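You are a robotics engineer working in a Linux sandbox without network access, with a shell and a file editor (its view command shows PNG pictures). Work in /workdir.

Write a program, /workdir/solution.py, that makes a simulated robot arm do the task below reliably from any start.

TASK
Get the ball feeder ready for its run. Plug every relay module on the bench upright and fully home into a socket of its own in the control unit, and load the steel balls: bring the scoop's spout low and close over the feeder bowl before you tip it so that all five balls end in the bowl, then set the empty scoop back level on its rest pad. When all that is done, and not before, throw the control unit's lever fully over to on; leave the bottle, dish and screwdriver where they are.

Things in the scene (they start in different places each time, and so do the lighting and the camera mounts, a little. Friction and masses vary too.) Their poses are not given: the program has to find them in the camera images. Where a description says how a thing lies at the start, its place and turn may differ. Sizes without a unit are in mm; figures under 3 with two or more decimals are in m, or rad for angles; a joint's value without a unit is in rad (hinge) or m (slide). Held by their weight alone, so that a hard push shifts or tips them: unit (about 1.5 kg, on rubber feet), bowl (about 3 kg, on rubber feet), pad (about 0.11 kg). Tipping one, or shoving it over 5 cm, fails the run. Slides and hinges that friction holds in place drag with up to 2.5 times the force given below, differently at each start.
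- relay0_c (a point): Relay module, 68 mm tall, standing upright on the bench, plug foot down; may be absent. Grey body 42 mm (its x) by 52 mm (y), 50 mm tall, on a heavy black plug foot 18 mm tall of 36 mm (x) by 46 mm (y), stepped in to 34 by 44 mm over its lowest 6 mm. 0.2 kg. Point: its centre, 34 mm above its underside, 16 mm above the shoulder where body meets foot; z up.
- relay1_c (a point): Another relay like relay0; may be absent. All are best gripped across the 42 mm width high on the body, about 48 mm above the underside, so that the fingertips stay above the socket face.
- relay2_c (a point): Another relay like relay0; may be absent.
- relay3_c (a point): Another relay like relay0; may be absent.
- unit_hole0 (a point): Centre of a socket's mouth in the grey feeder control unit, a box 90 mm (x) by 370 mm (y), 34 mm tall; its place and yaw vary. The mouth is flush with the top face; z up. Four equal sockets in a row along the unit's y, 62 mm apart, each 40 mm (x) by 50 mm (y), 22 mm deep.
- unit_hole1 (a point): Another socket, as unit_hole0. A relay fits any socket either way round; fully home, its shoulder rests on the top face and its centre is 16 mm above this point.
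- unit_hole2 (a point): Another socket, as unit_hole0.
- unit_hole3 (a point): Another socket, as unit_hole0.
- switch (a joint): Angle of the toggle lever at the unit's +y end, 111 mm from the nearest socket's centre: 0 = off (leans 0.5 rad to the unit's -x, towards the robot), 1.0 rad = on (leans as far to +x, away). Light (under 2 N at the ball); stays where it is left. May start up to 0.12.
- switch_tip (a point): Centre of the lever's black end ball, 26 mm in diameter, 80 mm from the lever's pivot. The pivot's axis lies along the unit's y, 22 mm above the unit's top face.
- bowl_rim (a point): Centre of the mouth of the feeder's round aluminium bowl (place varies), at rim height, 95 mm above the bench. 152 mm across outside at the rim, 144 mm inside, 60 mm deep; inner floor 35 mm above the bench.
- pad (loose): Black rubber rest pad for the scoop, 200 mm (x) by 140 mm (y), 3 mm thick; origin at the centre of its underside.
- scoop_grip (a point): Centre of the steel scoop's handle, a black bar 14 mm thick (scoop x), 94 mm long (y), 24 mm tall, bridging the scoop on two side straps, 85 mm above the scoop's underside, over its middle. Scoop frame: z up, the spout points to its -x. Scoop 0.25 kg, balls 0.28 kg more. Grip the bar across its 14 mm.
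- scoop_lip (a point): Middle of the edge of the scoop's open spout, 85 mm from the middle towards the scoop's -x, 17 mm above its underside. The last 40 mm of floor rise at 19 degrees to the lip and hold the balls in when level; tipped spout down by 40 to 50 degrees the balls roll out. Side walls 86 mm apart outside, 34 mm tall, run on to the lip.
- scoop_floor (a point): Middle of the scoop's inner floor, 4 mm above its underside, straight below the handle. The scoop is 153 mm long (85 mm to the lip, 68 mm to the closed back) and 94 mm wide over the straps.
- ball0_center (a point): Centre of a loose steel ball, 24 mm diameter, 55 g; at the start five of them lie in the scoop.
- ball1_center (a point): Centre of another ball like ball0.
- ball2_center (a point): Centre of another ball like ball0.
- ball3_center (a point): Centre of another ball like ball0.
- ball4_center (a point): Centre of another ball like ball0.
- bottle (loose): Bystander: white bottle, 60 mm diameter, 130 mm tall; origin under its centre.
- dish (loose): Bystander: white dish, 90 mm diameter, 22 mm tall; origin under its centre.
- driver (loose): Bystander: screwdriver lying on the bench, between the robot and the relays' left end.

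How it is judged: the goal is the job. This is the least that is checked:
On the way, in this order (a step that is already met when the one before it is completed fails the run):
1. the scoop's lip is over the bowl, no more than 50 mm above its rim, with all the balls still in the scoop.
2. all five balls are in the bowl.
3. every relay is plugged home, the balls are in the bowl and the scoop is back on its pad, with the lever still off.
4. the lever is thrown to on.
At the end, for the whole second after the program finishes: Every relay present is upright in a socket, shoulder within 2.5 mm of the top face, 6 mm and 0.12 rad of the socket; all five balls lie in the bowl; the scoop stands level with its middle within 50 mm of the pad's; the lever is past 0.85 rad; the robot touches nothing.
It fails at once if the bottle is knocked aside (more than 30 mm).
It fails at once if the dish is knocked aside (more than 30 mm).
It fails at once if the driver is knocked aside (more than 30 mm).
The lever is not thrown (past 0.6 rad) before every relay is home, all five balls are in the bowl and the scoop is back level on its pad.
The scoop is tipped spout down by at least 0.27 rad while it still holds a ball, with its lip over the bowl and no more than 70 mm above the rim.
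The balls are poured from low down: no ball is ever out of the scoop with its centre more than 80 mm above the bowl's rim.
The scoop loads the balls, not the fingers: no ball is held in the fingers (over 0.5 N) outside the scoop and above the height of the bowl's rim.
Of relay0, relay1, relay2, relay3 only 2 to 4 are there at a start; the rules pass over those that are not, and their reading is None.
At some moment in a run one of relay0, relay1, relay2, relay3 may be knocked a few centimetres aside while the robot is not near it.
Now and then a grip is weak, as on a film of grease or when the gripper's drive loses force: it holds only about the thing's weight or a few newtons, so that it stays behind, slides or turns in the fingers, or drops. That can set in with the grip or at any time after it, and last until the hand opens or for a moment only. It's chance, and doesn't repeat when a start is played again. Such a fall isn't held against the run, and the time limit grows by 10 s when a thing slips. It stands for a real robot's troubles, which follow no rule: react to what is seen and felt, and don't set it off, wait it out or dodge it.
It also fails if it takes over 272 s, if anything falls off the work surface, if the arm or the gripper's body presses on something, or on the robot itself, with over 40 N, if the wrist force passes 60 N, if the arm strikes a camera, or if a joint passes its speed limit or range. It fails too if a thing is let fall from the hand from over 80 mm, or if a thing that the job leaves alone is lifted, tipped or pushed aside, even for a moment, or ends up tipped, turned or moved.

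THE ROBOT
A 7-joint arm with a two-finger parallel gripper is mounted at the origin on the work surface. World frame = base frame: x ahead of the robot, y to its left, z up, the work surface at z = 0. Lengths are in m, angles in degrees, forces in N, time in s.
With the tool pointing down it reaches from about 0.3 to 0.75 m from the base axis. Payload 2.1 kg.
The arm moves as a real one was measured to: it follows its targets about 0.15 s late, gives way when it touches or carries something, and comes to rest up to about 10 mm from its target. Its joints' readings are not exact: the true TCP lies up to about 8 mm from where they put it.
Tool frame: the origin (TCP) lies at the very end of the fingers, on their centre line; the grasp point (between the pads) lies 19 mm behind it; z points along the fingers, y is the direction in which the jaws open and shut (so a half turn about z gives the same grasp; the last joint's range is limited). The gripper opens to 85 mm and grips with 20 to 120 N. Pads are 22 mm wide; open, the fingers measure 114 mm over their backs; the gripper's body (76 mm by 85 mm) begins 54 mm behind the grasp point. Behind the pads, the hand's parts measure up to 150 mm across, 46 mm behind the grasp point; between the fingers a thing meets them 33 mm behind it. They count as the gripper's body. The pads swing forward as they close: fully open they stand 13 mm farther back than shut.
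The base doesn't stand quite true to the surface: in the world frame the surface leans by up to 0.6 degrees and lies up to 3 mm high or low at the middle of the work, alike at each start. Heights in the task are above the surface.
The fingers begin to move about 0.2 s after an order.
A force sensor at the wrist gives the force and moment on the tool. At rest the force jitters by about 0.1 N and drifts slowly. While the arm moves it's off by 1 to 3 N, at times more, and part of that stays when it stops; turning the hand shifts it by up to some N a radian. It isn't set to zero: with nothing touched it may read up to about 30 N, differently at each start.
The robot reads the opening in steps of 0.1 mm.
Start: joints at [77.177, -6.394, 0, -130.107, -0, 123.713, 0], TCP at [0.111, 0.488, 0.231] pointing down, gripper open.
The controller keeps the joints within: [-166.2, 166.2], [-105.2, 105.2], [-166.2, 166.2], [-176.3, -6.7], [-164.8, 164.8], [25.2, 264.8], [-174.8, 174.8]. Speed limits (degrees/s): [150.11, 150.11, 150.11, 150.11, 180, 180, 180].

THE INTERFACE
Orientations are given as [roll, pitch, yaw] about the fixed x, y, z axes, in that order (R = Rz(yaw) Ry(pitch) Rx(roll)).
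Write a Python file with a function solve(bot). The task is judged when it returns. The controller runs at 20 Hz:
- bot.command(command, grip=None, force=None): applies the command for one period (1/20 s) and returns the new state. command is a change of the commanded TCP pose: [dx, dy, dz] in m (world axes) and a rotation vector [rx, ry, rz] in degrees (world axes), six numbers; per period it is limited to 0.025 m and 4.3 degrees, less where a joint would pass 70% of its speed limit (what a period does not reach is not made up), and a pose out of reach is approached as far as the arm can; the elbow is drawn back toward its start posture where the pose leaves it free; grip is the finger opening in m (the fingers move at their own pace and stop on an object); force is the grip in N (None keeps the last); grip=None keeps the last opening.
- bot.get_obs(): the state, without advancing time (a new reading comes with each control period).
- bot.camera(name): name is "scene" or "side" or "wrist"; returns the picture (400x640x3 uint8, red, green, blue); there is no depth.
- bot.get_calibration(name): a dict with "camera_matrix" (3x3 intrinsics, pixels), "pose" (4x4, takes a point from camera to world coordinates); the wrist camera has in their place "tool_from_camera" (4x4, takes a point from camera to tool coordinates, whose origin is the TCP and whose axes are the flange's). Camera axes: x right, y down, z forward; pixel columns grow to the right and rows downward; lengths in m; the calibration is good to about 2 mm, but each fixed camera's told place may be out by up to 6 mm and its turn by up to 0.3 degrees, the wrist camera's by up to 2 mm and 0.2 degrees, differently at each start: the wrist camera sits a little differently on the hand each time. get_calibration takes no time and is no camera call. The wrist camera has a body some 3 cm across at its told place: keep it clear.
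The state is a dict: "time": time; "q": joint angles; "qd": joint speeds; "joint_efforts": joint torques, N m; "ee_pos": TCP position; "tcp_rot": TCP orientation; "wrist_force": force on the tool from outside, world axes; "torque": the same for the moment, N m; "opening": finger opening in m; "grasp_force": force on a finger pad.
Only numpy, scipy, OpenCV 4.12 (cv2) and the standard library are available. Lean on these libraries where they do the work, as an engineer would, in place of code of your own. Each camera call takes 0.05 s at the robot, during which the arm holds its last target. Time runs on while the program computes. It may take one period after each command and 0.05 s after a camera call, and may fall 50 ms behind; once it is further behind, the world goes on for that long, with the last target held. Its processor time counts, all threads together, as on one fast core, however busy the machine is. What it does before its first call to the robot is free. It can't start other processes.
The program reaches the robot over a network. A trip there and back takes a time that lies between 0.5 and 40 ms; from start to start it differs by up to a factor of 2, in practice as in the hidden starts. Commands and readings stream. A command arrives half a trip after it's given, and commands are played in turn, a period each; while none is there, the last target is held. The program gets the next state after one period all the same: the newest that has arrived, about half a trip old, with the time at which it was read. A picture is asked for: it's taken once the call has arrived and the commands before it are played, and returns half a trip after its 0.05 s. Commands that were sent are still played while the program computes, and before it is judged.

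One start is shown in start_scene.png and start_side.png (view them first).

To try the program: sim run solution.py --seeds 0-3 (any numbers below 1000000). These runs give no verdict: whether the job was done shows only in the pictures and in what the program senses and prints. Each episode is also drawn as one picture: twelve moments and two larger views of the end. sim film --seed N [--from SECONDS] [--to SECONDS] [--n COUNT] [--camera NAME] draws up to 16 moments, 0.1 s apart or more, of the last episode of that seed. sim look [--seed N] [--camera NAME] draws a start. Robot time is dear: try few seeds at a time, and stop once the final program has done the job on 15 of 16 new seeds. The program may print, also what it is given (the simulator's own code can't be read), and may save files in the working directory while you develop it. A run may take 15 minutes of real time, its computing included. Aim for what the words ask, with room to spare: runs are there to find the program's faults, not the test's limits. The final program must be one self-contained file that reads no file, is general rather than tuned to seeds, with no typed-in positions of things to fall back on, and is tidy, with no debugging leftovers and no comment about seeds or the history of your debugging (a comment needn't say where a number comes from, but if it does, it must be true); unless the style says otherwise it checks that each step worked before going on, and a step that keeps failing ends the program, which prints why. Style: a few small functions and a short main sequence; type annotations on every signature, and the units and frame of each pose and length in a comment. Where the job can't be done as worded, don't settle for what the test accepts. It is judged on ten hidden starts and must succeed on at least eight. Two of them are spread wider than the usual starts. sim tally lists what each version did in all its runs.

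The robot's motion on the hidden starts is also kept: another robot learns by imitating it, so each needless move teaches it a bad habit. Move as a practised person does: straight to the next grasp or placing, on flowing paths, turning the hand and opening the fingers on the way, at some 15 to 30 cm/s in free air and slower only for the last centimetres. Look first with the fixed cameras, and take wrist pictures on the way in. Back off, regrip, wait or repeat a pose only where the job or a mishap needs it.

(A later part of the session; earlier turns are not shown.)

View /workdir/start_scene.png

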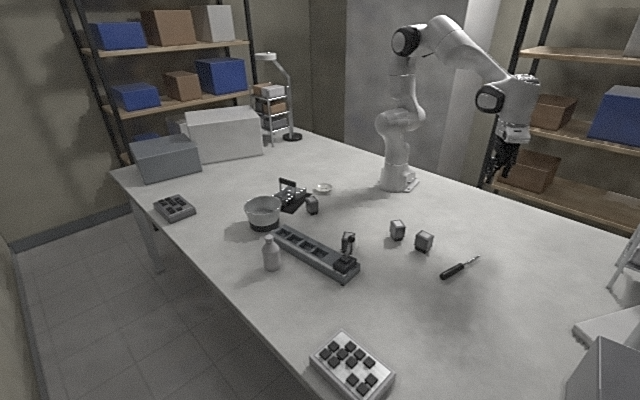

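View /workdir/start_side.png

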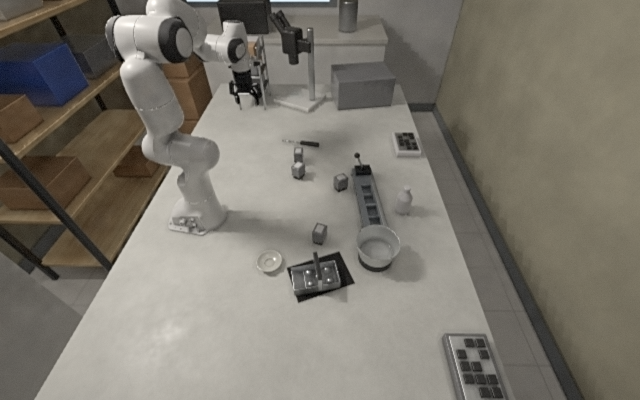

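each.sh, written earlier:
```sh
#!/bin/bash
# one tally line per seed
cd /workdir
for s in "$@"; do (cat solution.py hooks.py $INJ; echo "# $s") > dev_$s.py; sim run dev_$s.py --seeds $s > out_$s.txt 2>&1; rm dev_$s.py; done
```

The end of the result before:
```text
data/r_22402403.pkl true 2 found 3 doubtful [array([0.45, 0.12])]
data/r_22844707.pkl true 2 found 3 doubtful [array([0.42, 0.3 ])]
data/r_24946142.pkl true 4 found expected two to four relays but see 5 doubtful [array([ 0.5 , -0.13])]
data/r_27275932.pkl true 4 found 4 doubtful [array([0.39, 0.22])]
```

```bash
cd /workdir && python - <<'E'
exec(open('ed.py').read())
rep('''    scene.loose = [relay for relay, sure in find_relays(views, scene) if sure or confirm_relay(robot, scene, relay)]
    if not 2 <= len(scene.loose) <= len(SOCKET_Y):
        raise Failure(f"expected two to four relays but see {len(scene.loose)}")
''','''    for relay, sure in sorted(find_relays(views, scene), key=lambda found: not found[1]):
        if len(scene.loose) < len(SOCKET_Y) and (sure or confirm_relay(robot, scene, relay)):
            scene.loose.append(relay)
    if len(scene.loose) < 2:
        raise Failure("cannot see at least two relays")
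''')
save()
E
cat > t23.py <<'E'
exec(open('t18.py').read().split("TOP=")[0])
T=[]; dm=[]
for f,vs,A in C:
    P=np.array([xy for l,xy,s in A if s>.445]); dm.append(min(np.linalg.norm(a-b) for i,a in enumerate(P) for b in P[:i]))
    if f[-12:-4] not in ('22402403','22844707','24946142'): continue
    V=[view(v) for v in vs]; fr=S.find_relays; G=[]
    S.find_relays=lambda *a:(G.extend(fr(*a)),G)[1]; S.confirm_relay=lambda *a:False; S.survey(R(V)); S.find_relays=fr
    print([(g[:2,3],s) for g,s in G])
    for v,W in zip(vs,V):
        im=v['pic'].copy()
        for g,s in G: cv2.circle(im,tuple(W.project(apply(g,(0,0,.034))).astype(int).tolist()),1,(0,255,0) if s else (255,0,0),-1)
        T.append(cv2.resize(im[120:290,200:500],None,fx=3,fy=3,interpolation=cv2.INTER_CUBIC))
sheet(T,2); print(np.sort(dm)[:6]*1e3)
E
python t23.py
```

View /workdir/v.png

```text
[(array([0.43, 0.1 ]), True), (array([0.55, 0.12]), True), (array([0.45, 0.12]), False)]
[(array([0.45, 0.09]), True), (array([0.4 , 0.29]), True), (array([0.42, 0.3 ]), False)]
[(array([ 0.52, -0.11]), True), (array([ 0.46, -0.  ]), True), (array([0.35, 0.41]), True), (array([0.35, 0.32]), True), (array([ 0.5 , -0.13]), False)]
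[80.62 82.98 84.17 84.22 88.68 88.87]
```

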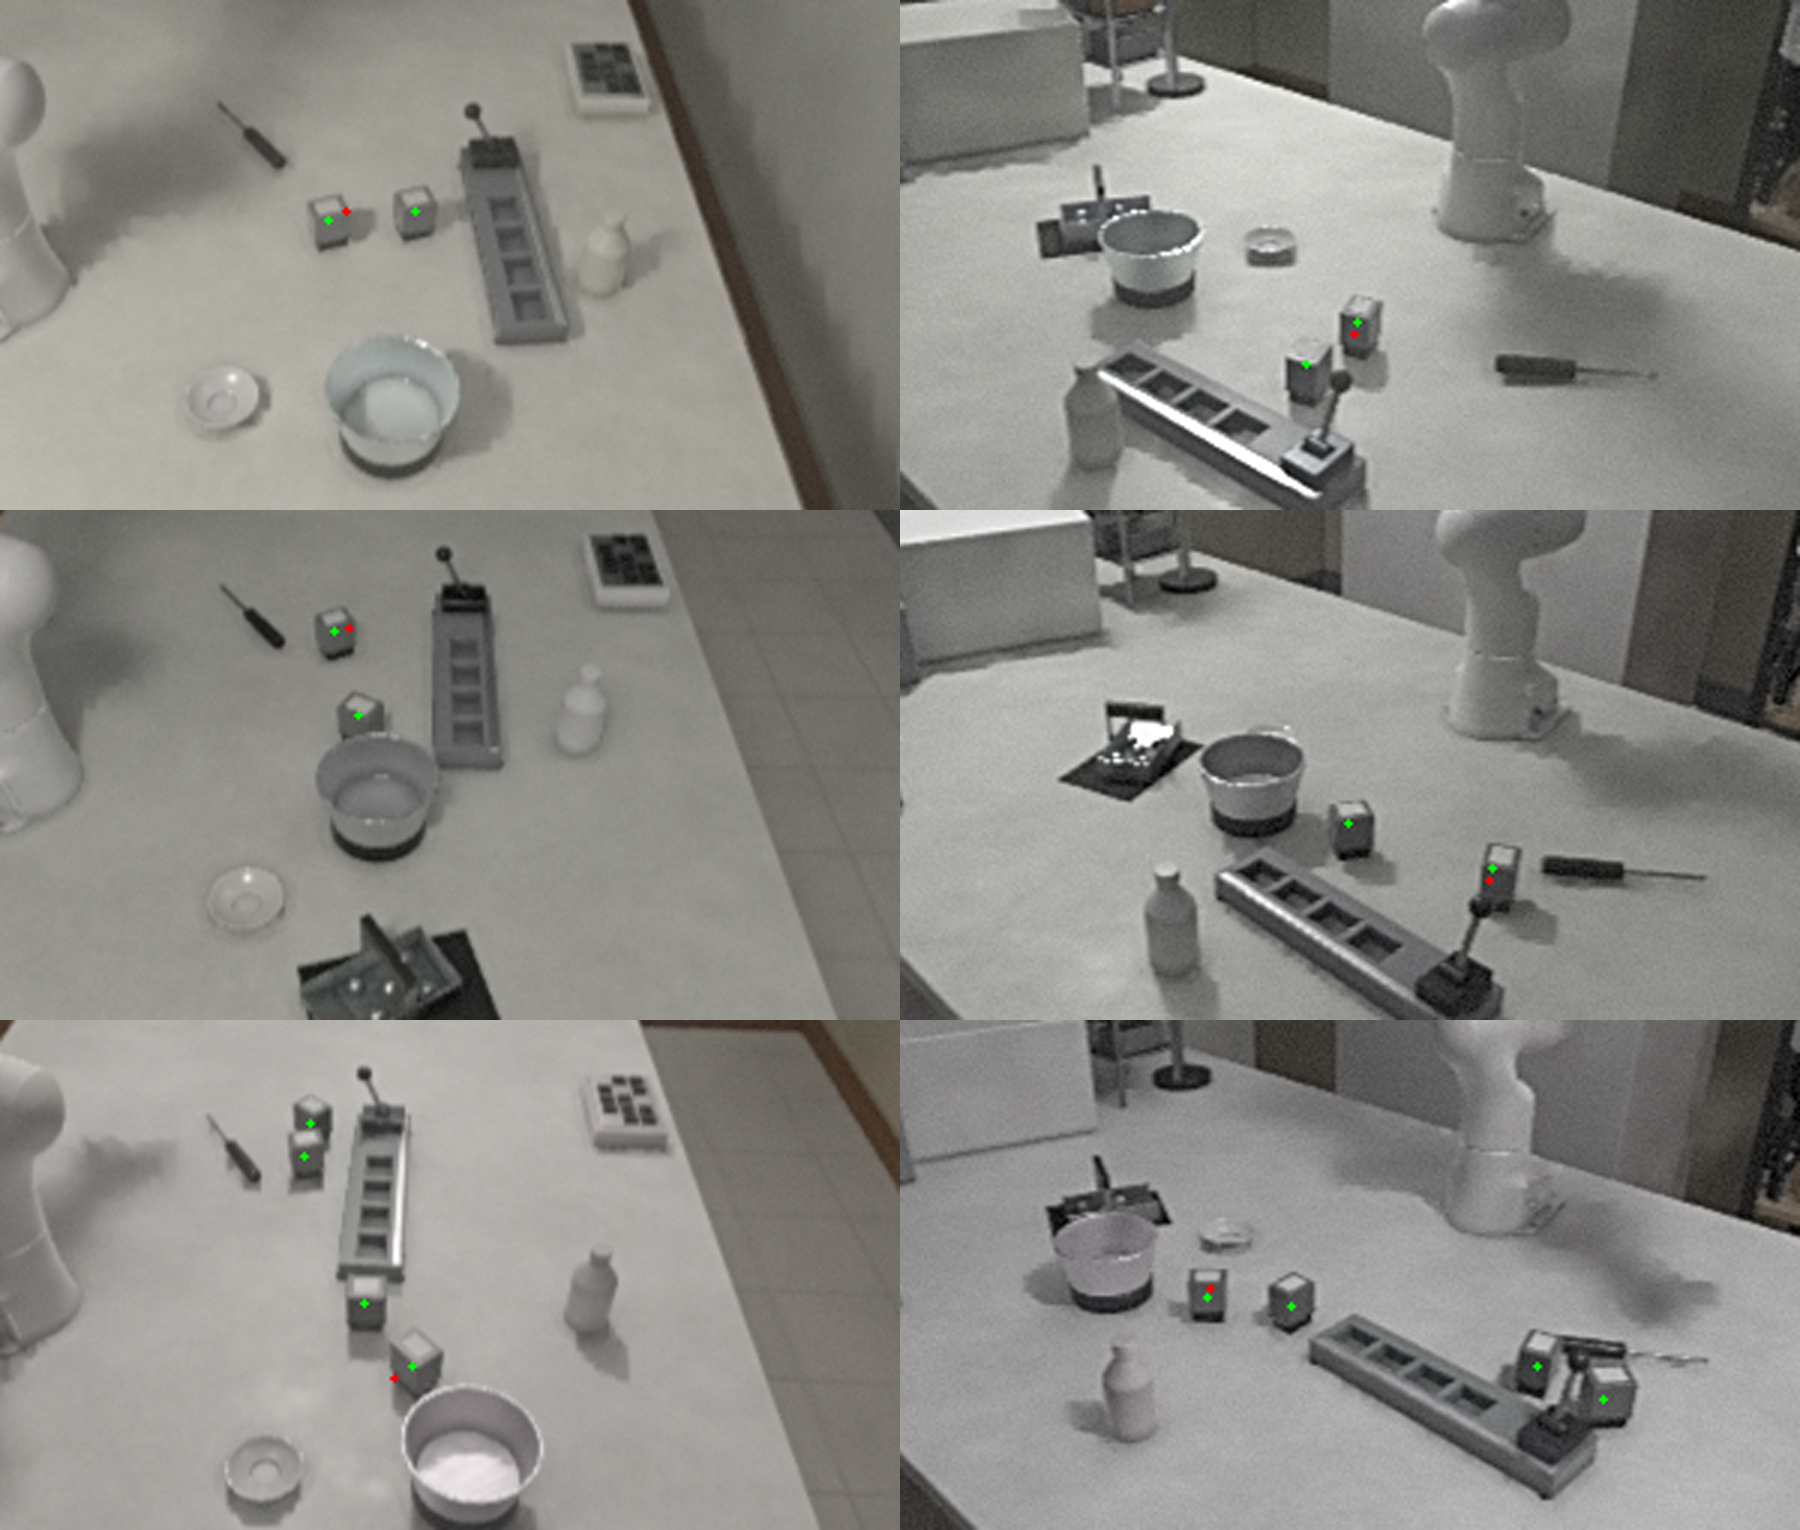

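```bash
cd /workdir && python - <<'E'
exec(open('ed.py').read())
rep('''        if sure or (has_top and score > 0.33):
            found.append((pose((*xy, 0), yaws[layer]), bool(sure)))
''','''        relay = pose((*xy, 0), yaws[layer])
        if (sure or (has_top and score > 0.33)) and all(distance(relay, other) > 0.055 for other, _ in found):
            found.append((relay, bool(sure)))
''')
save()
E
python t22.py; ./each.sh 46 50; grep -hv "locate_held\|seated\|locate UNIT\|LABEL" out_46.txt out_50.txt; sim tally | tail -3
```

```text
data/r_27275932.pkl true 4 found 4 doubtful [array([0.39, 0.22])]
seed 46: ran (49.68 s, 0.99 s of it while the program computed)
  peaks (forces smoothed over 0.04 s; joint_speed as a share of its limit): {'wrist_N': 11.37, 'joint_speed': 0.49}
  printed:
    0.10 find_relays 4
    2.84 locate RELAY [400.6 204.1   3.2] y32.3 t0.0 s0.98 d[  9. -13.   3.]
    3.65 locate RELAY [401.2 204.8   2.9] y32.4 t0.0 s0.90 d[  9. -12.   3.]
    3.65 standing_grasp h34 w42 o62
    8.25 press True [0.6 0.7 5.1]
    10.15 locate RELAY [480.3 258.4   2.9] y18.6 t0.0 s0.95 d[ 5. -6.  3.]
    10.15 standing_grasp h34 w42 o62
    14.86 press True [0.9 0.5 5.6]
    16.51 locate RELAY [475.6 -11.3   3.8] y143.2 t0.0 s0.88 d[  5. -10.   4.]
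    16.51 standing_grasp h34 w42 o62
    21.01 press True [0.5 1.  5.6]
    22.71 locate RELAY [421.   96.6   1.5] y46.3 t0.0 s0.93 d[ 5. -7.  2.]
    22.71 standing_grasp h34 w42 o62
    24.82 SLACK 17
    27.47 press True [0.9 0.  5.7]
    29.07 locate BOWL [ 636.3 -231.3    3.2] y-0.0 t0.0 s0.74 d[ 6. -6.  0.]
    30.22 locate SCOOP_ON_PAD [ 431.1 -393.6    7.7] y11.1 t0.2 s0.94 d[ 11. -24.   5.]
    30.22 locate PAD [ 421.9 -380.8    0.8] y1.5 t0.4 s0.98 d[  2. -11.  -2.]
    33.32 SLACK 47
    40.88 press True [ 1.8  0.9 19.2]
    41.27 locate SCOOP_ON_PAD [ 425.4 -378.7   11.3] y1.4 t0.4 s0.62 d[ 1.  1. -4.]
    42.98 count_balls 5
    47.42 press True [-2.8 -0.5  1.6]
    saved data/r_28220067.pkl
seed 46 drawn, picture: /workdir/pics/film_113_46.png
1 run
seed 50: ran (55.85 s, 0.72 s of it while the program computed)
  peaks (forces smoothed over 0.04 s; joint_speed as a share of its limit): {'wrist_N': 15.6, 'joint_speed': 0.51}
  printed:
    0.10 find_relays 3
    2.58 locate RELAY [435.1 278.8   5.7] y12.4 t0.0 s0.97 d[7. 4. 6.]
    2.58 standing_grasp h34 w52 o62
    plug_relay: setting a relay aside for a better grip
    9.28 press True [ 0.2  1.4 17.8]
    11.63 locate RELAY [336.8 480.2   2.4] y-103.1 t0.0 s0.97 d[2. 0. 2.]
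    11.63 standing_grasp h34 w42 o62
    17.58 press True [0.8 1.1 4.7]
    19.48 locate RELAY [384.1 208.9   3. ] y67.2 t0.0 s0.95 d[7. 5. 3.]
    19.48 standing_grasp h34 w42 o62
    24.23 press True [0.6 0.2 5.5]
    26.74 locate RELAY [433.8 -96.2   3.9] y75.8 t0.0 s0.91 d[3. 3. 4.]
    26.74 standing_grasp h34 w42 o62
    32.14 press True [0.3 0.5 6. ]
    34.19 locate BOWL [ 602.4 -271.4    3.6] y-0.0 t0.1 s0.66 d[ 2. -1.  0.]
    35.19 locate SCOOP_ON_PAD [ 378.9 -345.5    8.1] y2.0 t0.1 s0.87 d[ -6. -10.   5.]
    35.19 locate PAD [ 386.7 -335.9   -0.8] y-14.5 t0.5 s0.91 d[ 2. -1. -4.]
    45.75 press True [ 0.8  0.5 12. ]
    46.15 locate SCOOP_ON_PAD [ 387.8 -334.     6.2] y-14.6 t0.3 s0.79 d[-1.  2. -2.]
    47.60 count_balls 4
    48.35 count_balls 6
    53.55 press True [-2.5 -0.6  1.3]
    saved data/r_28402800.pkl
seed 50 drawn, picture: /workdir/pics/film_114_50.png
1 run
version 33, dev_46.py: 1 runs, on seeds 46; peak wrist force 11 N, highest fall 53 mm, largest shift of a thing to be left alone 0 mm
version 34, dev_50.py: 1 runs, on seeds 50; peak wrist force 16 N, highest fall 50 mm, largest shift of a thing to be left alone 0 mm
The program as it stands hasn't run.
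```

```bash
cd /workdir && sed -n '/^def locate_lying/,/^def count_balls/p;/^def top_contrast/,/the robot$/p;/^def lying_grasp/,/^def plug_relay(/p;/^def survey/,$p' solution.py; grep -n -i "seed\|debug\|note(" solution.py; wc -l solution.py; sim run solution.py --seeds 70-77 | grep -v drawn; sim tally | tail -1
```

```text
def locate_lying(view: View, unit: Array, guess: Array) -> tuple[Array, float]:
    """Search a wrist picture around the guess for a relay on its side, on the bench or on the unit."""
    grid, yaws = Grid.about(guess[:2, 3], 0.11, 0.002), np.radians(np.arange(0, 360, 6))
    on_unit = np.any([grid.near(apply(unit, (0, y, 0)), 0.05) for y in np.linspace(-0.15, 0.1, 8)], axis=0)
    housing = grid.near(apply(unit, PIVOT), 0.05)  # the lever's housing looks much like a fallen relay
    fits = []
    for model, stance in LYING:
        for z, cells in ((unit[2, 3], ~on_unit & ~housing), (unit[2, 3] + UNIT_TOP, on_unit & ~housing)):
            if cells.any():
                layer, xy, score = grid.best(edge_scores(view, model, grid, yaws, z) * cells)
                level, share = refine(view, model, pose((*xy, z), yaws[layer]))
                fits.append((level @ stance, min(share, 2 * score)))
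    return max(fits, key=lambda fit: fit[1])


def locate_held(view: View, model: Array, held: Array) -> Array | None:
    """Pose in the tool frame of the thing in the fingers, or None if it has slipped far from the pose given."""
    fits = []
    for slide in np.linspace(0, 0.025, 6):
        thing, share = refine(view, model, view.tool @ held @ pose((0, 0, -slide)))
        fits.append((np.linalg.inv(view.tool) @ thing, share))
        if share > 0.95:
            break
    # Parallel edges allow wrong fits, so one that has moved must be clearly better.
    found, share = max(fits, key=lambda fit: fit[1] - 10 * np.linalg.norm((fit[0] - held)[:3, 3]))
    return found if share > 0.5 and np.linalg.norm((found - held)[:3, 3]) < 0.011 else None


def count_balls(view: View, bowl: Array) -> int:
def top_contrast(view: View, xy: Array) -> float:
    """Spread of log brightness where the top of a relay at this world xy would show; bare bench has none."""
    grid = Grid.about(xy, 0.022, 0.002)
    return float(view.plan(grid.corner, grid.shape, RELAY_TOP, grid.cell)[grid.near(xy, 0.022)].std())


def find_relays(views: Sequence[View], scene: Scene) -> list[tuple[Array, bool]]:
    """Poses of what may be relays standing on the bench, from the fixed cameras, and whether each surely is one."""
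    grid, tile = Grid.about(BENCH, BENCH_HALF, 0.004), 40
    scores = both([np.block([[relay_scores(view, Grid(grid.corner + grid.cell * np.array([i, j]),
                                                      np.array([tile, tile]), grid.cell), [np.pi / 4])
                              for j in range(0, grid.shape[1], tile)] for i in range(0, grid.shape[0], tile)])
                   for view in views])
    taken = [(apply(scene.unit, (0, y, 0)), 0.06) for y in np.linspace(-0.15, 0.17, 9)]
    taken += [(apply(scene.pad, (x, 0, 0)), 0.1) for x in (-0.04, 0.04)] + [(scene.bowl[:2, 3], 0.085)]
    for xy, radius in taken:
        scores[:, grid.near(xy, radius)] = 0
    scores[:, ~grid.near((0, 0), REACH)] = 0
    yaws, found = np.radians(np.arange(0, 180, 15)), []
    for _ in range(8):
        _, xy, _ = grid.best(scores)
        scores[:, grid.near(xy, 0.05)] = 0
        local = Grid.about(xy, 0.018, 0.003)
        each = [relay_scores(view, local, yaws) for view in views]
        layer, xy, score = local.best(both(each))
        # A partly hidden relay scores no better than the screwdriver, but it shows a top.
        has_top = min(top_contrast(view, xy) for view in views) > 0.05
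        sure = score > (0.42 if has_top else 0.48) or np.max(each) > 0.62
        relay = pose((*xy, 0), yaws[layer])
        if (sure or (has_top and score > 0.33)) and all(distance(relay, other) > 0.055 for other, _ in found):
            found.append((relay, bool(sure)))
    return found


# ---------------------------------------------------------------- the robot
def lying_grasp(robot: Robot, scene: Scene, relay: Array) -> tuple[Array, float]:
    """Hand and width for gripping a fallen relay; sets the opening.

    If there is room, the hand leans towards the relay's top so that it can stand it up.
    """
    width = RELAY_WIDTH if abs(relay[2, 0]) < 0.5 else RELAY_LENGTH
    robot.opening = width + 0.016
    heading, points = np.arctan2(-relay[0, 2], relay[1, 2]), scene.obstacles()
    hands = [grip_hand(pose(apply(relay, (0, 0, z)) + (0, 0, 0.005), heading) @ turned("x", lean), depth, robot.aim[5])
             for z, lean, depth in ((0.046, -0.5, -0.019), (0.033, 0.0, -0.014), (0.033, 0.4, -0.014))]

    def trouble(hand: Array) -> float:
        wrist = np.linalg.norm(apply(hand_pose(hand), (0, 0, -TCP - 0.07))[:2])
        return max(0.0, overlap(points, hand, robot.opening, 0.012), WRIST_REACH[0] - wrist, wrist - WRIST_REACH[1])

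    return min(hands, key=trouble), width


def bare_spot(scene: Scene, near: Vector) -> Array:
    """Level pose on a bare part of the bench in easy reach, preferably near a world point."""
    grid = Grid.about(BENCH, BENCH_HALF, 0.005)
    plan = cv2.GaussianBlur(scene.overview.plan(grid.corner, grid.shape, 0, grid.cell), (0, 0), 1.0)
    bare = np.hypot(*np.gradient(plan)) < 0.05
    for point in scene.obstacles()[::4]:
        bare &= ~grid.near(point, 0.02)
    room = np.minimum(distance_transform_edt(bare) * grid.cell, 0.12)
    room *= grid.near((0, 0), 0.6) & ~grid.near((0, 0), 0.47)
    return pose((*grid.best((room - 0.1 * grid.ranges(near))[None])[1], scene.unit[2, 3]))


def set_aside(robot: Robot, scene: Scene, held: Array) -> Array:
    """Put the relay in the fingers on a bare spot, upright if the grip allows, and return its pose there."""
    spot, top = bare_spot(scene, robot.aim), held[:3, 2]  # top: the relay's z axis in the tool frame
    if top[2] < -0.45:
        # A leaning hand keeps its reach if it leans square to the arm.
        lean = np.linalg.inv(held)[:2, 2]
        yaw = bearing(spot) - np.arctan2(lean[1], lean[0]) + np.pi / 2
        rest = place_hand(pose(spot[:3, 3], yaw), held, robot.aim[5])
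    else:
        # Laid square to the arm, it can be taken with a leaning hand next time.
        rest = np.r_[robot.aim[:5], bearing(spot) + np.copysign(np.pi / 2, robot.aim[5] - bearing(spot))]
        rest[:3] += spot[:3, 3] - apply(hand_pose(rest) @ held, (0, 0, 0.034)) + (0, 0, RELAY_WIDTH / 2)
    robot.move(np.r_[apply(hand_pose(robot.aim), (0, 0, -0.04)), robot.aim[3:]], CAREFUL)
    robot.move(at_height(robot.aim, 0.19))
    robot.move(at_height(rest, 0.19))
    put_down(robot, rest)
    robot.move(at_height(rest, 0.14))
    return hand_pose(rest) @ held


def insert(robot: Robot, scene: Scene, held: Array) -> bool:
    """Carry the relay to the next free socket, press it home and let go. False if it needs a new grip first."""
    y = next(y for y in SOCKET_Y if y not in scene.filled)
    hover = place_hand(pose((0, 0, 0.042)) @ scene.seat(y), held, np.pi / 2)
    hang = held[2, 3]
    height = clear_height(scene, np.linspace(robot.aim, hover, 20), robot.width, 0.025, hang) + 0.018
    lift_off(robot, at_height(hover, max(height, hover[2], robot.aim[2] + 0.03)), FAST, LABEL, held)
    robot.press(at_height(hover, hover[2] - 0.002), CAREFUL, 10.0, 0.008)
    for nudge in NUDGES:
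        view = robot.look()
        held = locate_held(view, LABEL, held)
        if held is None:
            return False
        view.hide(apply(view.tool @ held, box(38, 48, 0, 18)))
        without_relays(view, [view.tool @ held] + scene.relays())
        unit, share = locate(view, UNIT, scene.unit, *((0.008, 0.02) if scene.filled else (0.025, 0.1)))
        if share > 0.5:
            scene.unit = unit
            scene.lever = unit if y == SOCKET_Y[0] else scene.lever
        home = place_hand(scene.seat(y) @ pose((*nudge, 0)), held, np.pi / 2)
        robot.move(at_height(home, home[2] + 0.027), 0.08)
        robot.settle(0.003)
        robot.press(at_height(home, home[2] - 0.005), CREEP, 7.0)
        if robot.hand[2] < home[2] + 0.008:
            robot.release(robot.width + 0.014)
            return True
        robot.touching = False
        robot.move(at_height(home, home[2] + 0.038), 0.1)
        robot.settle(0.004)
    return False


def plug_relay(robot: Robot, scene: Scene, again: bool) -> None:
def survey(robot: Robot) -> Scene:
    """Find everything with the fixed cameras; the wrist camera settles a doubt about a relay."""
    views = [robot.look("side"), robot.look("scene")]
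    unit = find_fixture(views, [UNIT_FROM_AFAR] * 2, np.radians(np.arange(-36, 37, 2.4)), "control unit")
    bowl = find_fixture(views, [bowl_from_afar(view) for view in views], [0.0], "bowl")
    pad = find_fixture(views, [PAD] * 2, np.radians(np.arange(-90, 90, 6)), "rest pad")
    scene = Scene(unit, bowl, pad, pad @ pose((0, 0, PAD_TOP)), views[0], [], [])
    for relay, sure in sorted(find_relays(views, scene), key=lambda found: not found[1]):
        if len(scene.loose) < len(SOCKET_Y) and (sure or confirm_relay(robot, scene, relay)):
            scene.loose.append(relay)
    if len(scene.loose) < 2:
        raise Failure("cannot see at least two relays")
    return scene


def solve(bot: Any) -> None:
    """Do the whole job, or print why not."""
    robot = Robot(bot)
    try:
        scene = survey(robot)
        plug_relays(robot, scene)
        retry(robot, scene, load_balls)
        check_balls(robot, scene)
        retry(robot, scene, throw_lever)
    except Failure as failure:
        print(f"Stopped: {failure}.")
1128 solution.py
seed 70: ran (41.31 s, 0.63 s of it while the program computed)
  peaks (forces smoothed over 0.04 s; joint_speed as a share of its limit): {'wrist_N': 14.74, 'joint_speed': 0.48}
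seed 71: ran (54.31 s, 0.53 s of it while the program computed)
  peaks (forces smoothed over 0.04 s; joint_speed as a share of its limit): {'wrist_N': 9.69, 'joint_speed': 0.47}
  printed:
    plug_relay: setting a relay aside for a better grip
seed 72: ran (62.24 s, 1.11 s of it while the program computed)
  peaks (forces smoothed over 0.04 s; joint_speed as a share of its limit): {'wrist_N': 13.65, 'joint_speed': 0.46}
  printed:
    plug_relay: setting a relay aside for a better grip
seed 73: ran (43.66 s, 0.44 s of it while the program computed)
  peaks (forces smoothed over 0.04 s; joint_speed as a share of its limit): {'wrist_N': 10.92, 'joint_speed': 0.48}
seed 74: ran (45.39 s, 0.92 s of it while the program computed)
  peaks (forces smoothed over 0.04 s; joint_speed as a share of its limit): {'wrist_N': 7.46, 'joint_speed': 0.53}
seed 75: ran (141.27 s, 0.76 s of it while the program computed)
  peaks (forces smoothed over 0.04 s; joint_speed as a share of its limit): {'wrist_N': 15.55, 'joint_speed': 0.37}
  printed:
    plug_relay: the fingers lost their hold
    plug_relay: setting a relay aside for a better grip
    plug_relay: setting a relay aside for a better grip
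    plug_relay: setting a relay aside for a better grip
    plug_relay: setting a relay aside for a better grip
    plug_relay: setting a relay aside for a better grip
    plug_relay: setting a relay aside for a better grip
    Stopped: a relay will not go into its socket.
seed 76: ran (35.61 s, 0.49 s of it while the program computed)
  peaks (forces smoothed over 0.04 s; joint_speed as a share of its limit): {'wrist_N': 12.22, 'joint_speed': 0.48}
seed 77: ran (49.14 s, 0.88 s of it while the program computed)
  peaks (forces smoothed over 0.04 s; joint_speed as a share of its limit): {'wrist_N': 9.6, 'joint_speed': 0.42}
  printed:
    plug_relay: setting a relay aside for a better grip
8 run
version 35, solution.py as it stands: 8 runs, on seeds 70-77; peak wrist force 16 N, highest fall 63 mm, largest shift of a thing to be left alone 0 mm
```

```bash
cd /workdir && sim film --seed 75 --from 2 --to 50 --n 16 --camera wrist; cp pics/$(ls -t pics | head -1) a.png; for s in 71 72 77; do sim film --seed $s --from 2 --to 32 --n 16 --camera wrist; cp pics/$(ls -t pics | head -1) b$s.png; done; python -c "
import cv2,numpy as np
r=cv2.imread
cv2.imwrite('v.png',np.vstack([np.hstack([r('a.png'),r('b71.png')]),np.hstack([r('b72.png'),r('b77.png')])]))"
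```

View /workdir/v.png

```text
picture: /workdir/pics/part_8_75.png
picture: /workdir/pics/part_9_71.png
picture: /workdir/pics/part_10_72.png
picture: /workdir/pics/part_11_77.png
```

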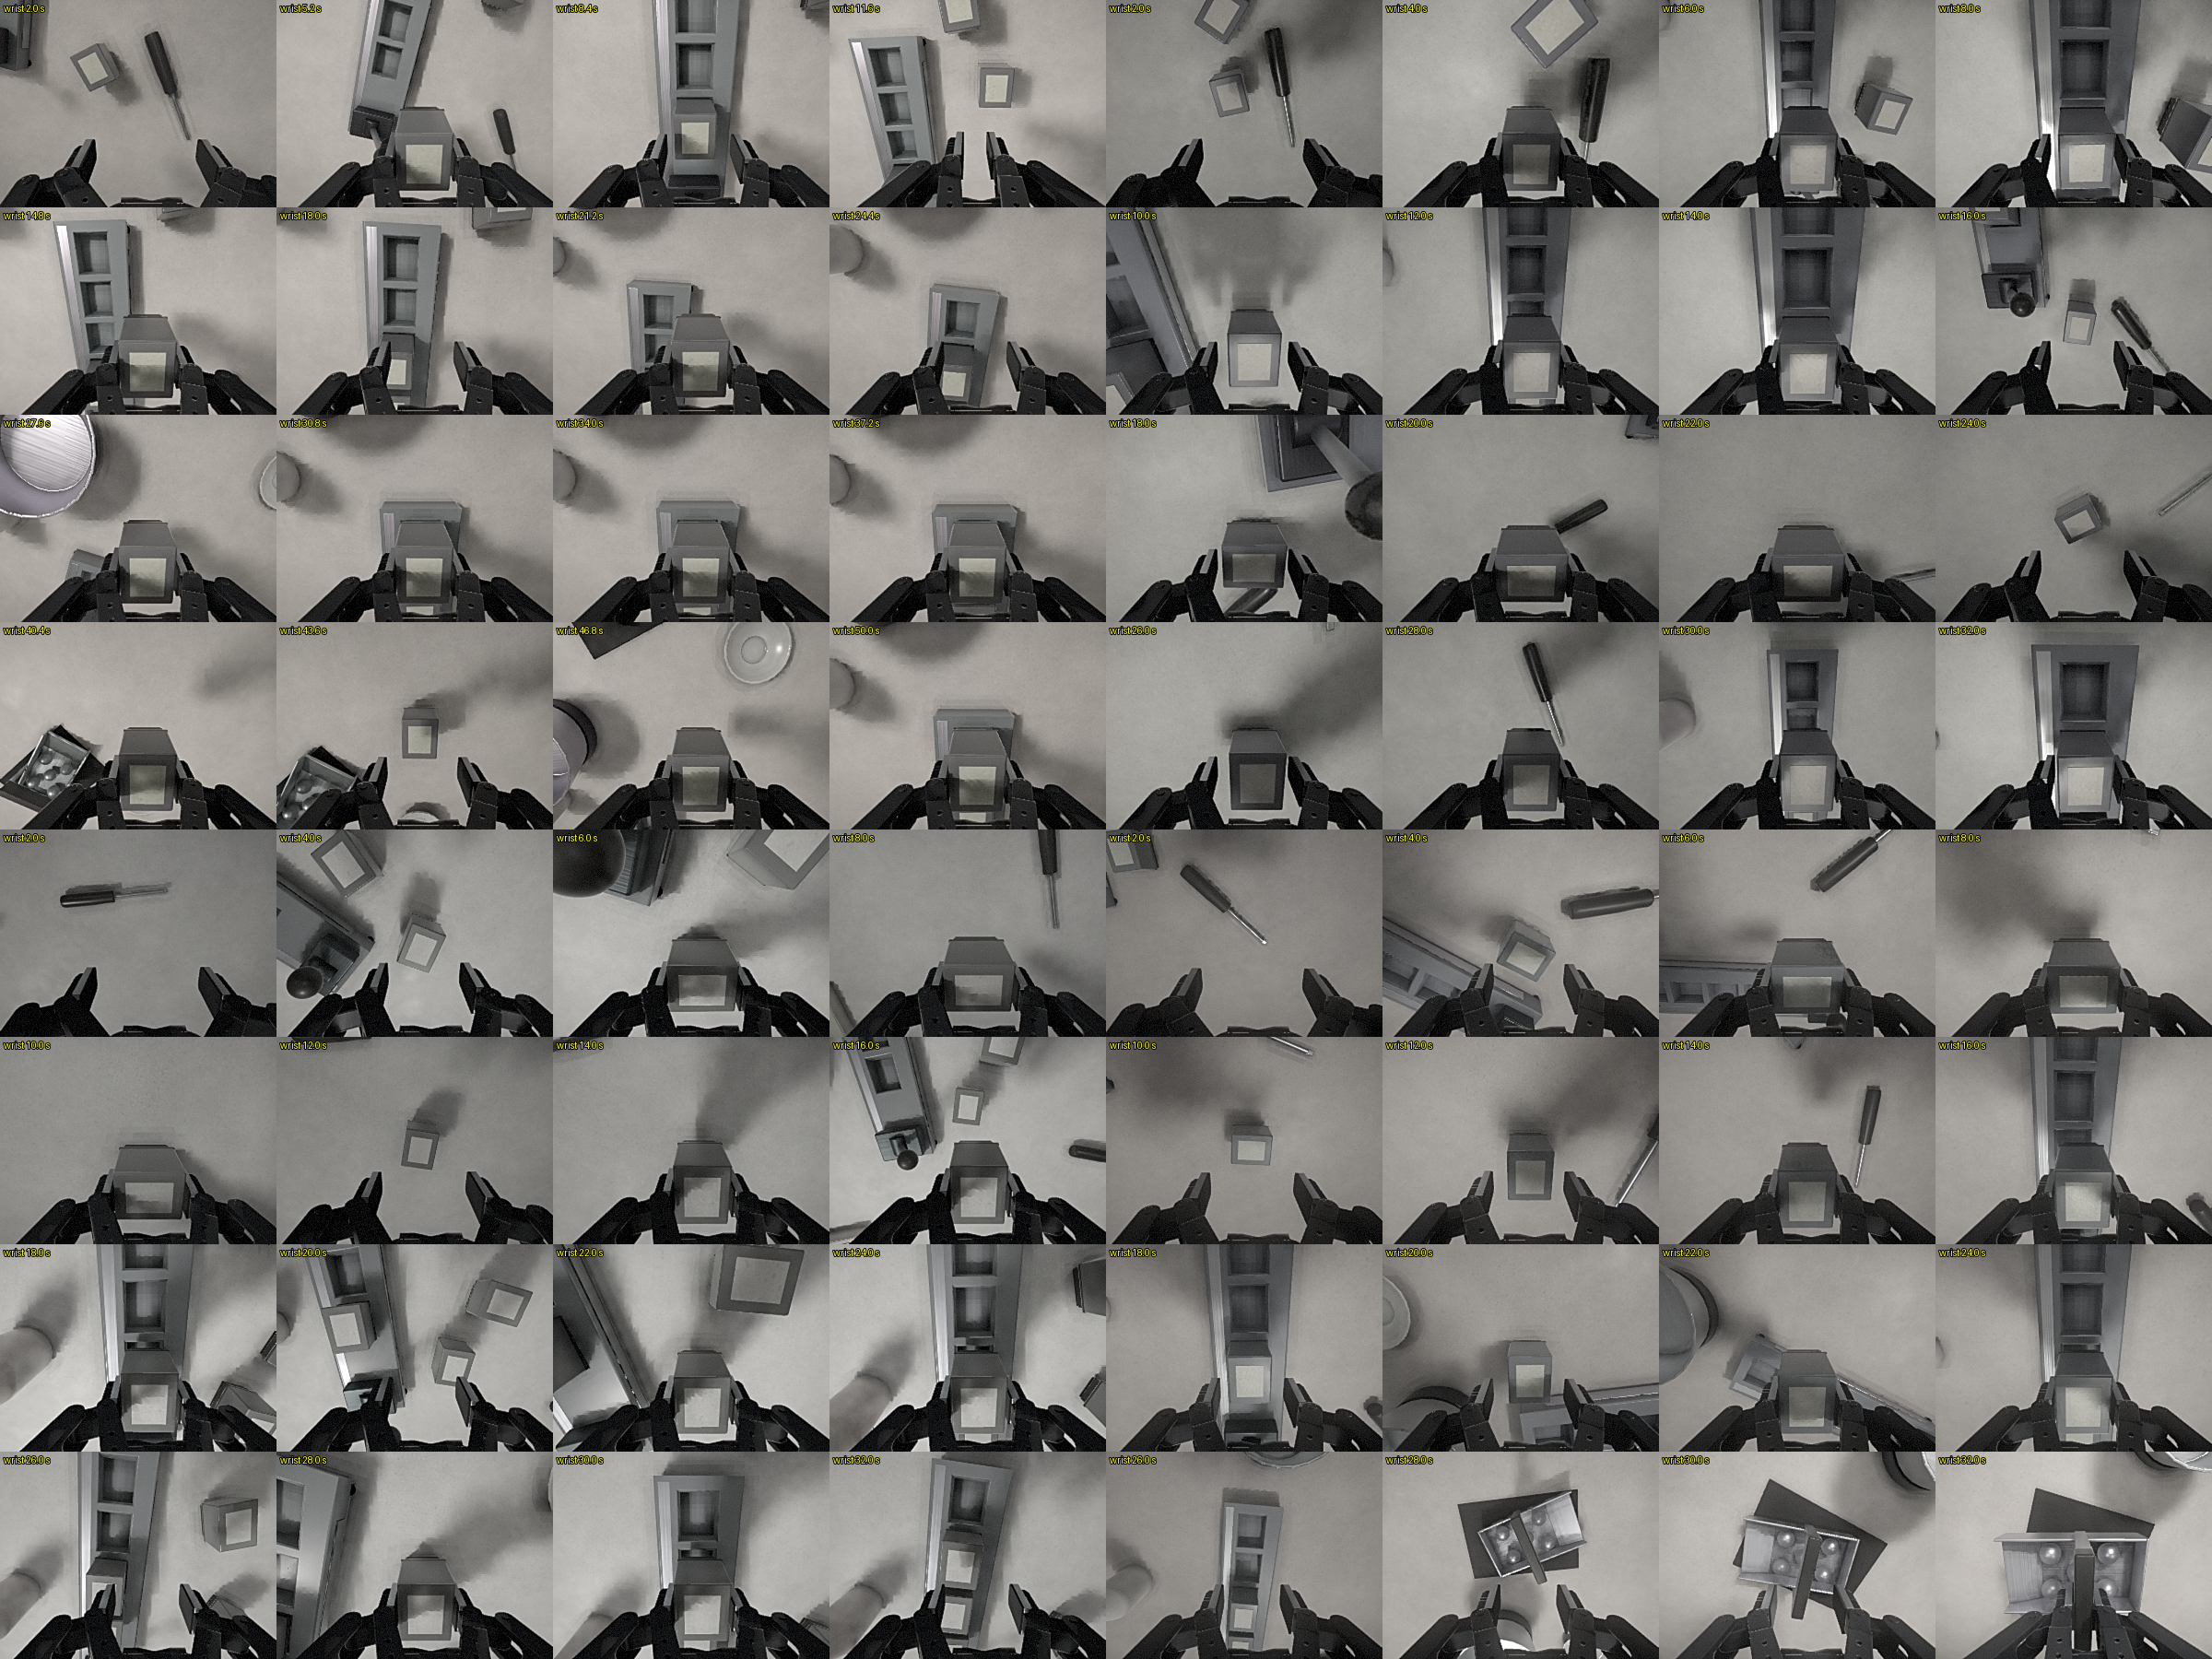

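```bash
cd /workdir && cat > inj_one.py <<'E'
def set_aside(*a): raise Failure('test end')
def load_balls(*a): raise Failure('test end')
E
INJ=inj_one.py ./each.sh 75; ./each.sh 77; grep -v "locate_held\|standing" out_75.txt; tail -16 out_77.txt
```

```text
seed 75: ran (35.53 s, 0.52 s of it while the program computed)
  peaks (forces smoothed over 0.04 s; joint_speed as a share of its limit): {'wrist_N': 13.64, 'joint_speed': 0.37}
  printed:
    0.10 find_relays 4
    2.17 locate RELAY [387.9 375.8   2.6] y43.9 t0.0 s0.93 d[4. 3. 3.]
    5.92 locate UNIT [560.9 240.6   3.2] y3.0 t0.2 s0.88 d[6. 1. 3.]
    7.38 press True [0.7 1.  4.6]
    7.72 locate LABEL [559.1 282.8  18.5] y3.6 t0.0 s1.00 d[ 1.  2. -0.]
    7.72 seated [ 0.3  1.3 -0.7]
    9.12 locate RELAY [425.4 121.4   2.4] y-0.5 t0.0 s0.86 d[ 6. -2.  2.]
    11.07 SLACK 51
    12.22 locate UNIT [562.2 239.9   2.3] y3.0 t0.2 s0.80 d[ 1. -1. -1.]
    13.68 press True [0.8 0.3 5.1]
    14.03 locate LABEL [563.7 219.4  18.4] y3.5 t0.1 s1.00 d[0. 2. 0.]
    14.03 seated [ 0.4  0.4 -0. ]
    15.47 locate RELAY [472.3  19.1   3.9] y10.3 t0.0 s0.95 d[ 5. -5.  4.]
    18.57 locate UNIT [562.9 239.9   1.6] y3.0 t0.1 s0.76 d[ 1.  0. -1.]
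    20.02 press True [0.8 0.8 6.1]
    20.38 locate LABEL [567.9 157.9  18.8] y3.2 t0.1 s1.00 d[ 1.  1. -1.]
    20.38 seated [0.6 0.8 1.2]
    21.93 locate RELAY [ 532.9 -106.5    3.7] y29.7 t0.0 s0.93 d[ 5. -2.  4.]
    25.08 SLACK 20
    25.23 locate UNIT [564.5 233.2   1.7] y2.8 t0.0 s0.71 d[ 2. -7.  0.]
    26.23 press True [ 0.8  0.7 23.4]
    26.78 locate UNIT [563.2 232.1   1.5] y3.3 t0.0 s0.69 d[-1. -1. -0.]
    27.73 press True [ 0.7 -0.3 24.1]
    28.28 locate UNIT [563.4 231.8   1.8] y3.2 t0.0 s0.59 d[ 0. -0.  0.]
    29.23 press True [ 0.4 -0.4 23.8]
    29.78 locate UNIT [563.3 231.9   1.5] y3.2 t0.0 s0.59 d[-0.  0. -0.]
    30.73 press True [ 0.8  0.1 24. ]
    31.28 locate UNIT [564.1 232.2   1.3] y2.9 t0.0 s0.77 d[ 1.  0. -0.]
    32.23 press True [ 0.7  0.4 24.2]
    32.78 locate UNIT [563.7 231.7   1.4] y3.1 t0.0 s0.68 d[-0. -0.  0.]
    33.73 press True [ 0.1  0.6 24.1]
    plug_relay: setting a relay aside for a better grip
    Stopped: test end.
    saved data/r_29277216.pkl
seed 75 drawn, picture: /workdir/pics/film_123_75.png
1 run
    22.76 locate UNIT [547.8 117.1   2.1] y-2.0 t0.2 s0.96 d[ 1. -1.  0.]
    24.21 press True [0.7 0.8 5.6]
    24.56 locate LABEL [548.   98.1  18.7] y178.2 t0.0 s1.00 d[ 1.  2. -0.]
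    24.56 seated [0.9 1.9 0.5]
    26.16 locate BOWL [ 519.2 -192.2    1.6] y-0.0 t0.0 s0.65 d[ 9. -7. -1.]
    27.21 locate SCOOP_ON_PAD [ 535.5 -413.7    8.3] y40.0 t0.7 s0.85 d[  0. -19.   5.]
    27.21 locate PAD [ 543.2 -406.2    0. ] y23.5 t0.3 s0.88 d[  8. -11.  -2.]
    31.51 locate_held SCOOP d[0.9 0.9 0.2] s0.67
    33.67 locate_held SCOOP d[1.7 1.7 2.7] s0.60
    39.97 press True [ 1.3  0.3 10.6]
    40.37 locate SCOOP_ON_PAD [ 543.7 -407.5    7.4] y23.1 t0.4 s0.79 d[-1. -1. -1.]
    41.87 count_balls 5
    46.52 press True [-3.5 -0.1  1.9]
    saved data/r_29437692.pkl
seed 77 drawn, picture: /workdir/pics/film_124_77.png
1 run
```

```bash
cd /workdir && python - <<'E'
from show import *
import glob
np.set_printoptions(precision=1,suppress=True,linewidth=200)
L=load('29277216'); n=min(range(len(L['views'])),key=lambda i:abs(L['views'][i]['b']['time']-25.2))
T=[cv2.resize(x[60:340,170:490],None,fx=3,fy=3,interpolation=cv2.INTER_CUBIC) for x in (tile(L,n),L['views'][n]['pic'])]; sheet(T,2)
for f in sorted(glob.glob('data/r_2[2-9]*.pkl')):
    N=[x.split('UNIT')[1] for x in load(f).get('notes',[]) if 'locate UNIT' in x]
    if len(N)>=3: print(f[-12:-4],[x[x.index(' s'):] for x in N[1:4]])
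E
python trace.py 29437692 27 31.5 4
```

View /workdir/v.png

```text
22180554 [' s0.89 d[ 1. -1.  1.]', ' s0.82 d[ 0. -1.  0.]']
22188896 [' s0.87 d[ 1. -0.  1.]', ' s0.75 d[ 1. -1. -0.]']
22192781 [' s0.93 d[ 1. -0.  1.]', ' s0.80 d[ 1. -1.  0.]', ' s0.66 d[ 3. -2. -0.]']
22197826 [' s0.93 d[ 2. -1. -0.]', ' s0.77 d[ 1. -0. -0.]', ' s0.89 d[ 1. -1.  1.]']
22859925 [' s0.91 d[ 1. -1.  0.]', ' s0.95 d[ 1. -0.  0.]']
22908148 [' s0.96 d[ 1. -0.  0.]', ' s0.99 d[ 1.  0. -0.]', ' s0.91 d[ 1. -0. -1.]']
22908290 [' s0.96 d[ 1. -1.  2.]', ' s0.95 d[ 1. -0.  0.]', ' s0.97 d[ 1. -0. -0.]']
23040390 [' s0.80 d[ 1. -1.  0.]', ' s0.81 d[ 0. -0. -0.]']
23089714 [' s0.88 d[ 1. -0. -0.]', ' s0.88 d[ 1. -1. -0.]', ' s0.93 d[ 1. -1. -0.]']
23895581 [' s0.82 d[ 1. -1.  1.]', ' s0.81 d[ 1.  0. -0.]', ' s0.97 d[ 2. -1. -1.]']
24081943 [' s0.87 d[ 1. -1.  0.]', ' s0.93 d[ 1. -0.  0.]']
24168235 [' s0.99 d[ 0. -1. -0.]', ' s0.95 d[ 1. -0. -1.]']
24337298 [' s0.49 d[3. 3. 3.]', ' s0.88 d[8. 2. 3.]', ' s0.88 d[-0.  0.  1.]']
25826391 [' s0.89 d[ 1. -1.  1.]', ' s0.90 d[ 0.  0. -0.]']
26344979 [' s0.87 d[-0.  0.  0.]', ' s0.85 d[ 0. -0.  0.]', ' s0.84 d[ 0.  0. -1.]']
28220067 [' s0.98 d[ 1. -1. -1.]', ' s0.91 d[ 1. -0.  1.]', ' s0.76 d[-1. -1. -0.]']
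28402800 [' s0.88 d[ 1. -1. -0.]', ' s0.95 d[1. 0. 0.]']
29277216 [' s0.80 d[ 1. -1. -1.]', ' s0.76 d[ 1.  0. -1.]', ' s0.71 d[ 2. -7.  0.]']
27.11 [ 534.8 -380.1  187.1] err [-0.2 14.9 17.1] [ 0.1  0.3 -1.0] trim [ 0.6 -0.8  2.4] F [ 0.1 -1.9  1.6] 50.0 0
27.36 [ 534.6 -392.9  169.7] err [-0.4  3.4  2.9] [ 0.2  0.0 10.9] trim [ 0.8 -0.9  2.9] F [ 0.4  0.4 -0.9] 50.0 0
27.56 [ 535.1 -395.6  171.4] err [-0.0  2.3  9.0] [ 0.1  0.3 19.7] trim [ 0.8 -1.2  3.0] F [-0.3  0.6  0.8] 50.0 0
27.76 [ 534.4 -395.6  165.4] err [-0.7  3.9  7.3] [ 0.0 -0.2 20.5] trim [ 0.9 -1.3  2.4] F [-0.8  0.6  0.6] 50.0 0
27.96 [ 534.5 -398.7  159.3] err [-0.7  2.6  5.6] [-0.1 -0.2 20.3] trim [ 1.0 -1.5  2.3] F [ 0.4 -0.4 -0.3] 50.0 0
28.16 [ 534.6 -399.7  156.4] err [-0.6  3.2  7.0] [-0.1 -0.3 20.3] trim [ 1.1 -1.6  2.3] F [ 0.5  0.9 -0.5] 50.0 0
28.36 [ 534.7 -401.3  151.9] err [-0.5  3.3  6.8] [-0.0 -0.2 20.3] trim [ 1.2 -1.8  2.1] F [ 0.4 -0.1 -0.2] 50.0 0
28.56 [ 534.9 -403.7  147.0] err [-0.4  2.5  6.2] [ 0.0 -0.1 20.2] trim [ 1.3 -2.0  2.0] F [ 0.5 -0.8 -0.3] 50.0 0
28.76 [ 535.1 -405.3  142.9] err [-0.2  2.6  6.5] [ 0.0 -0.1 20.2] trim [ 1.3 -2.0  1.9] F [ 0.5 -0.3 -0.3] 50.0 0
28.96 [ 535.0 -407.1  138.5] err [-0.4  2.5  6.4] [ 0.0 -0.0 20.2] trim [ 1.4 -2.1  1.8] F [-0.8 -0.3  0.5] 50.0 0
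29.16 [ 535.1 -409.0  134.1] err [-0.3  2.3  6.3] [ 0.0  0.0 20.2] trim [ 1.4 -2.1  1.7] F [-0.2 -1.0  0.2] 50.0 0
29.36 [ 535.2 -410.6  129.7] err [-0.3  2.3  6.3] [-0.0  0.1 20.1] trim [ 1.5 -2.1  1.6] F [ 0.1 -0.8  0.4] 50.0 0
29.56 [ 535.1 -412.3  125.3] err [-0.4  1.5 13.5] [-0.0  0.1 12.9] trim [ 1.5 -2.1  1.6] F [ 0.6 -0.1  0.9] 50.0 0
29.76 [ 536.2 -414.2  117.8] err [ 0.7 -0.4 24.8] [-0.1 -0.2  1.6] trim [ 1.5 -2.1  1.5] F [ 0.1 -0.5  0.7] 50.0 0
29.96 [ 534.9 -415.6  100.2] err [-0.6 -1.8 26.2] [-0.6 -0.2 -0.1] trim [ 1.5 -1.9  1.5] F [-0.5 -0.4 -0.5] 50.0 0
30.16 [ 536.0 -414.4   81.3] err [ 0.6 -0.7 12.0] [-0.4 -0.2 -0.0] trim [ 1.5 -1.7  1.5] F [ 0.1 -0.3 -0.6] 50.0 0
30.36 [ 536.0 -414.8   70.0] err [ 0.5 -1.1  0.7] [-0.1 -0.1 -0.1] trim [ 1.4 -1.5  1.5] F [ 0.2 -0.4 -0.7] 50.0 0
30.56 [ 535.7 -413.9   68.5] err [ 0.2 -0.2 -0.8] [-0.1  0.1 -0.2] trim [ 1.3 -1.4  1.5] F [ 0.1 -0.5 -0.2] 36.7 0
30.76 [ 536.2 -413.0   68.2] err [ 0.7  0.7 -1.1] [-0.1  0.2 -0.1] trim [ 1.3 -1.4  1.7] F [ 0.0  1.1 -0.4] 13.3 58
30.96 [ 536.0 -413.2   68.6] err [  0.5   0.5 -32.5] [-0.1  0.2 -0.1] trim [ 1.2 -1.6  1.9] F [ 0.1 -0.0 -5.2] 13.3 58
31.16 [ 534.9 -414.7   80.6] err [ -0.6  -1.0 -52.2] [-0.3  0.1 -0.2] trim [ 1.1 -1.6  2.5] F [ 0.1 -0.1 -6.8] 13.3 58
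31.36 [ 536.3 -413.9  115.7] err [  0.8  -0.2 -49.0] [-0.1 -0.0 -0.2] trim [ 1.1 -1.5  3.3] F [ 0.1 -0.2 -5.3] 13.3 58
```

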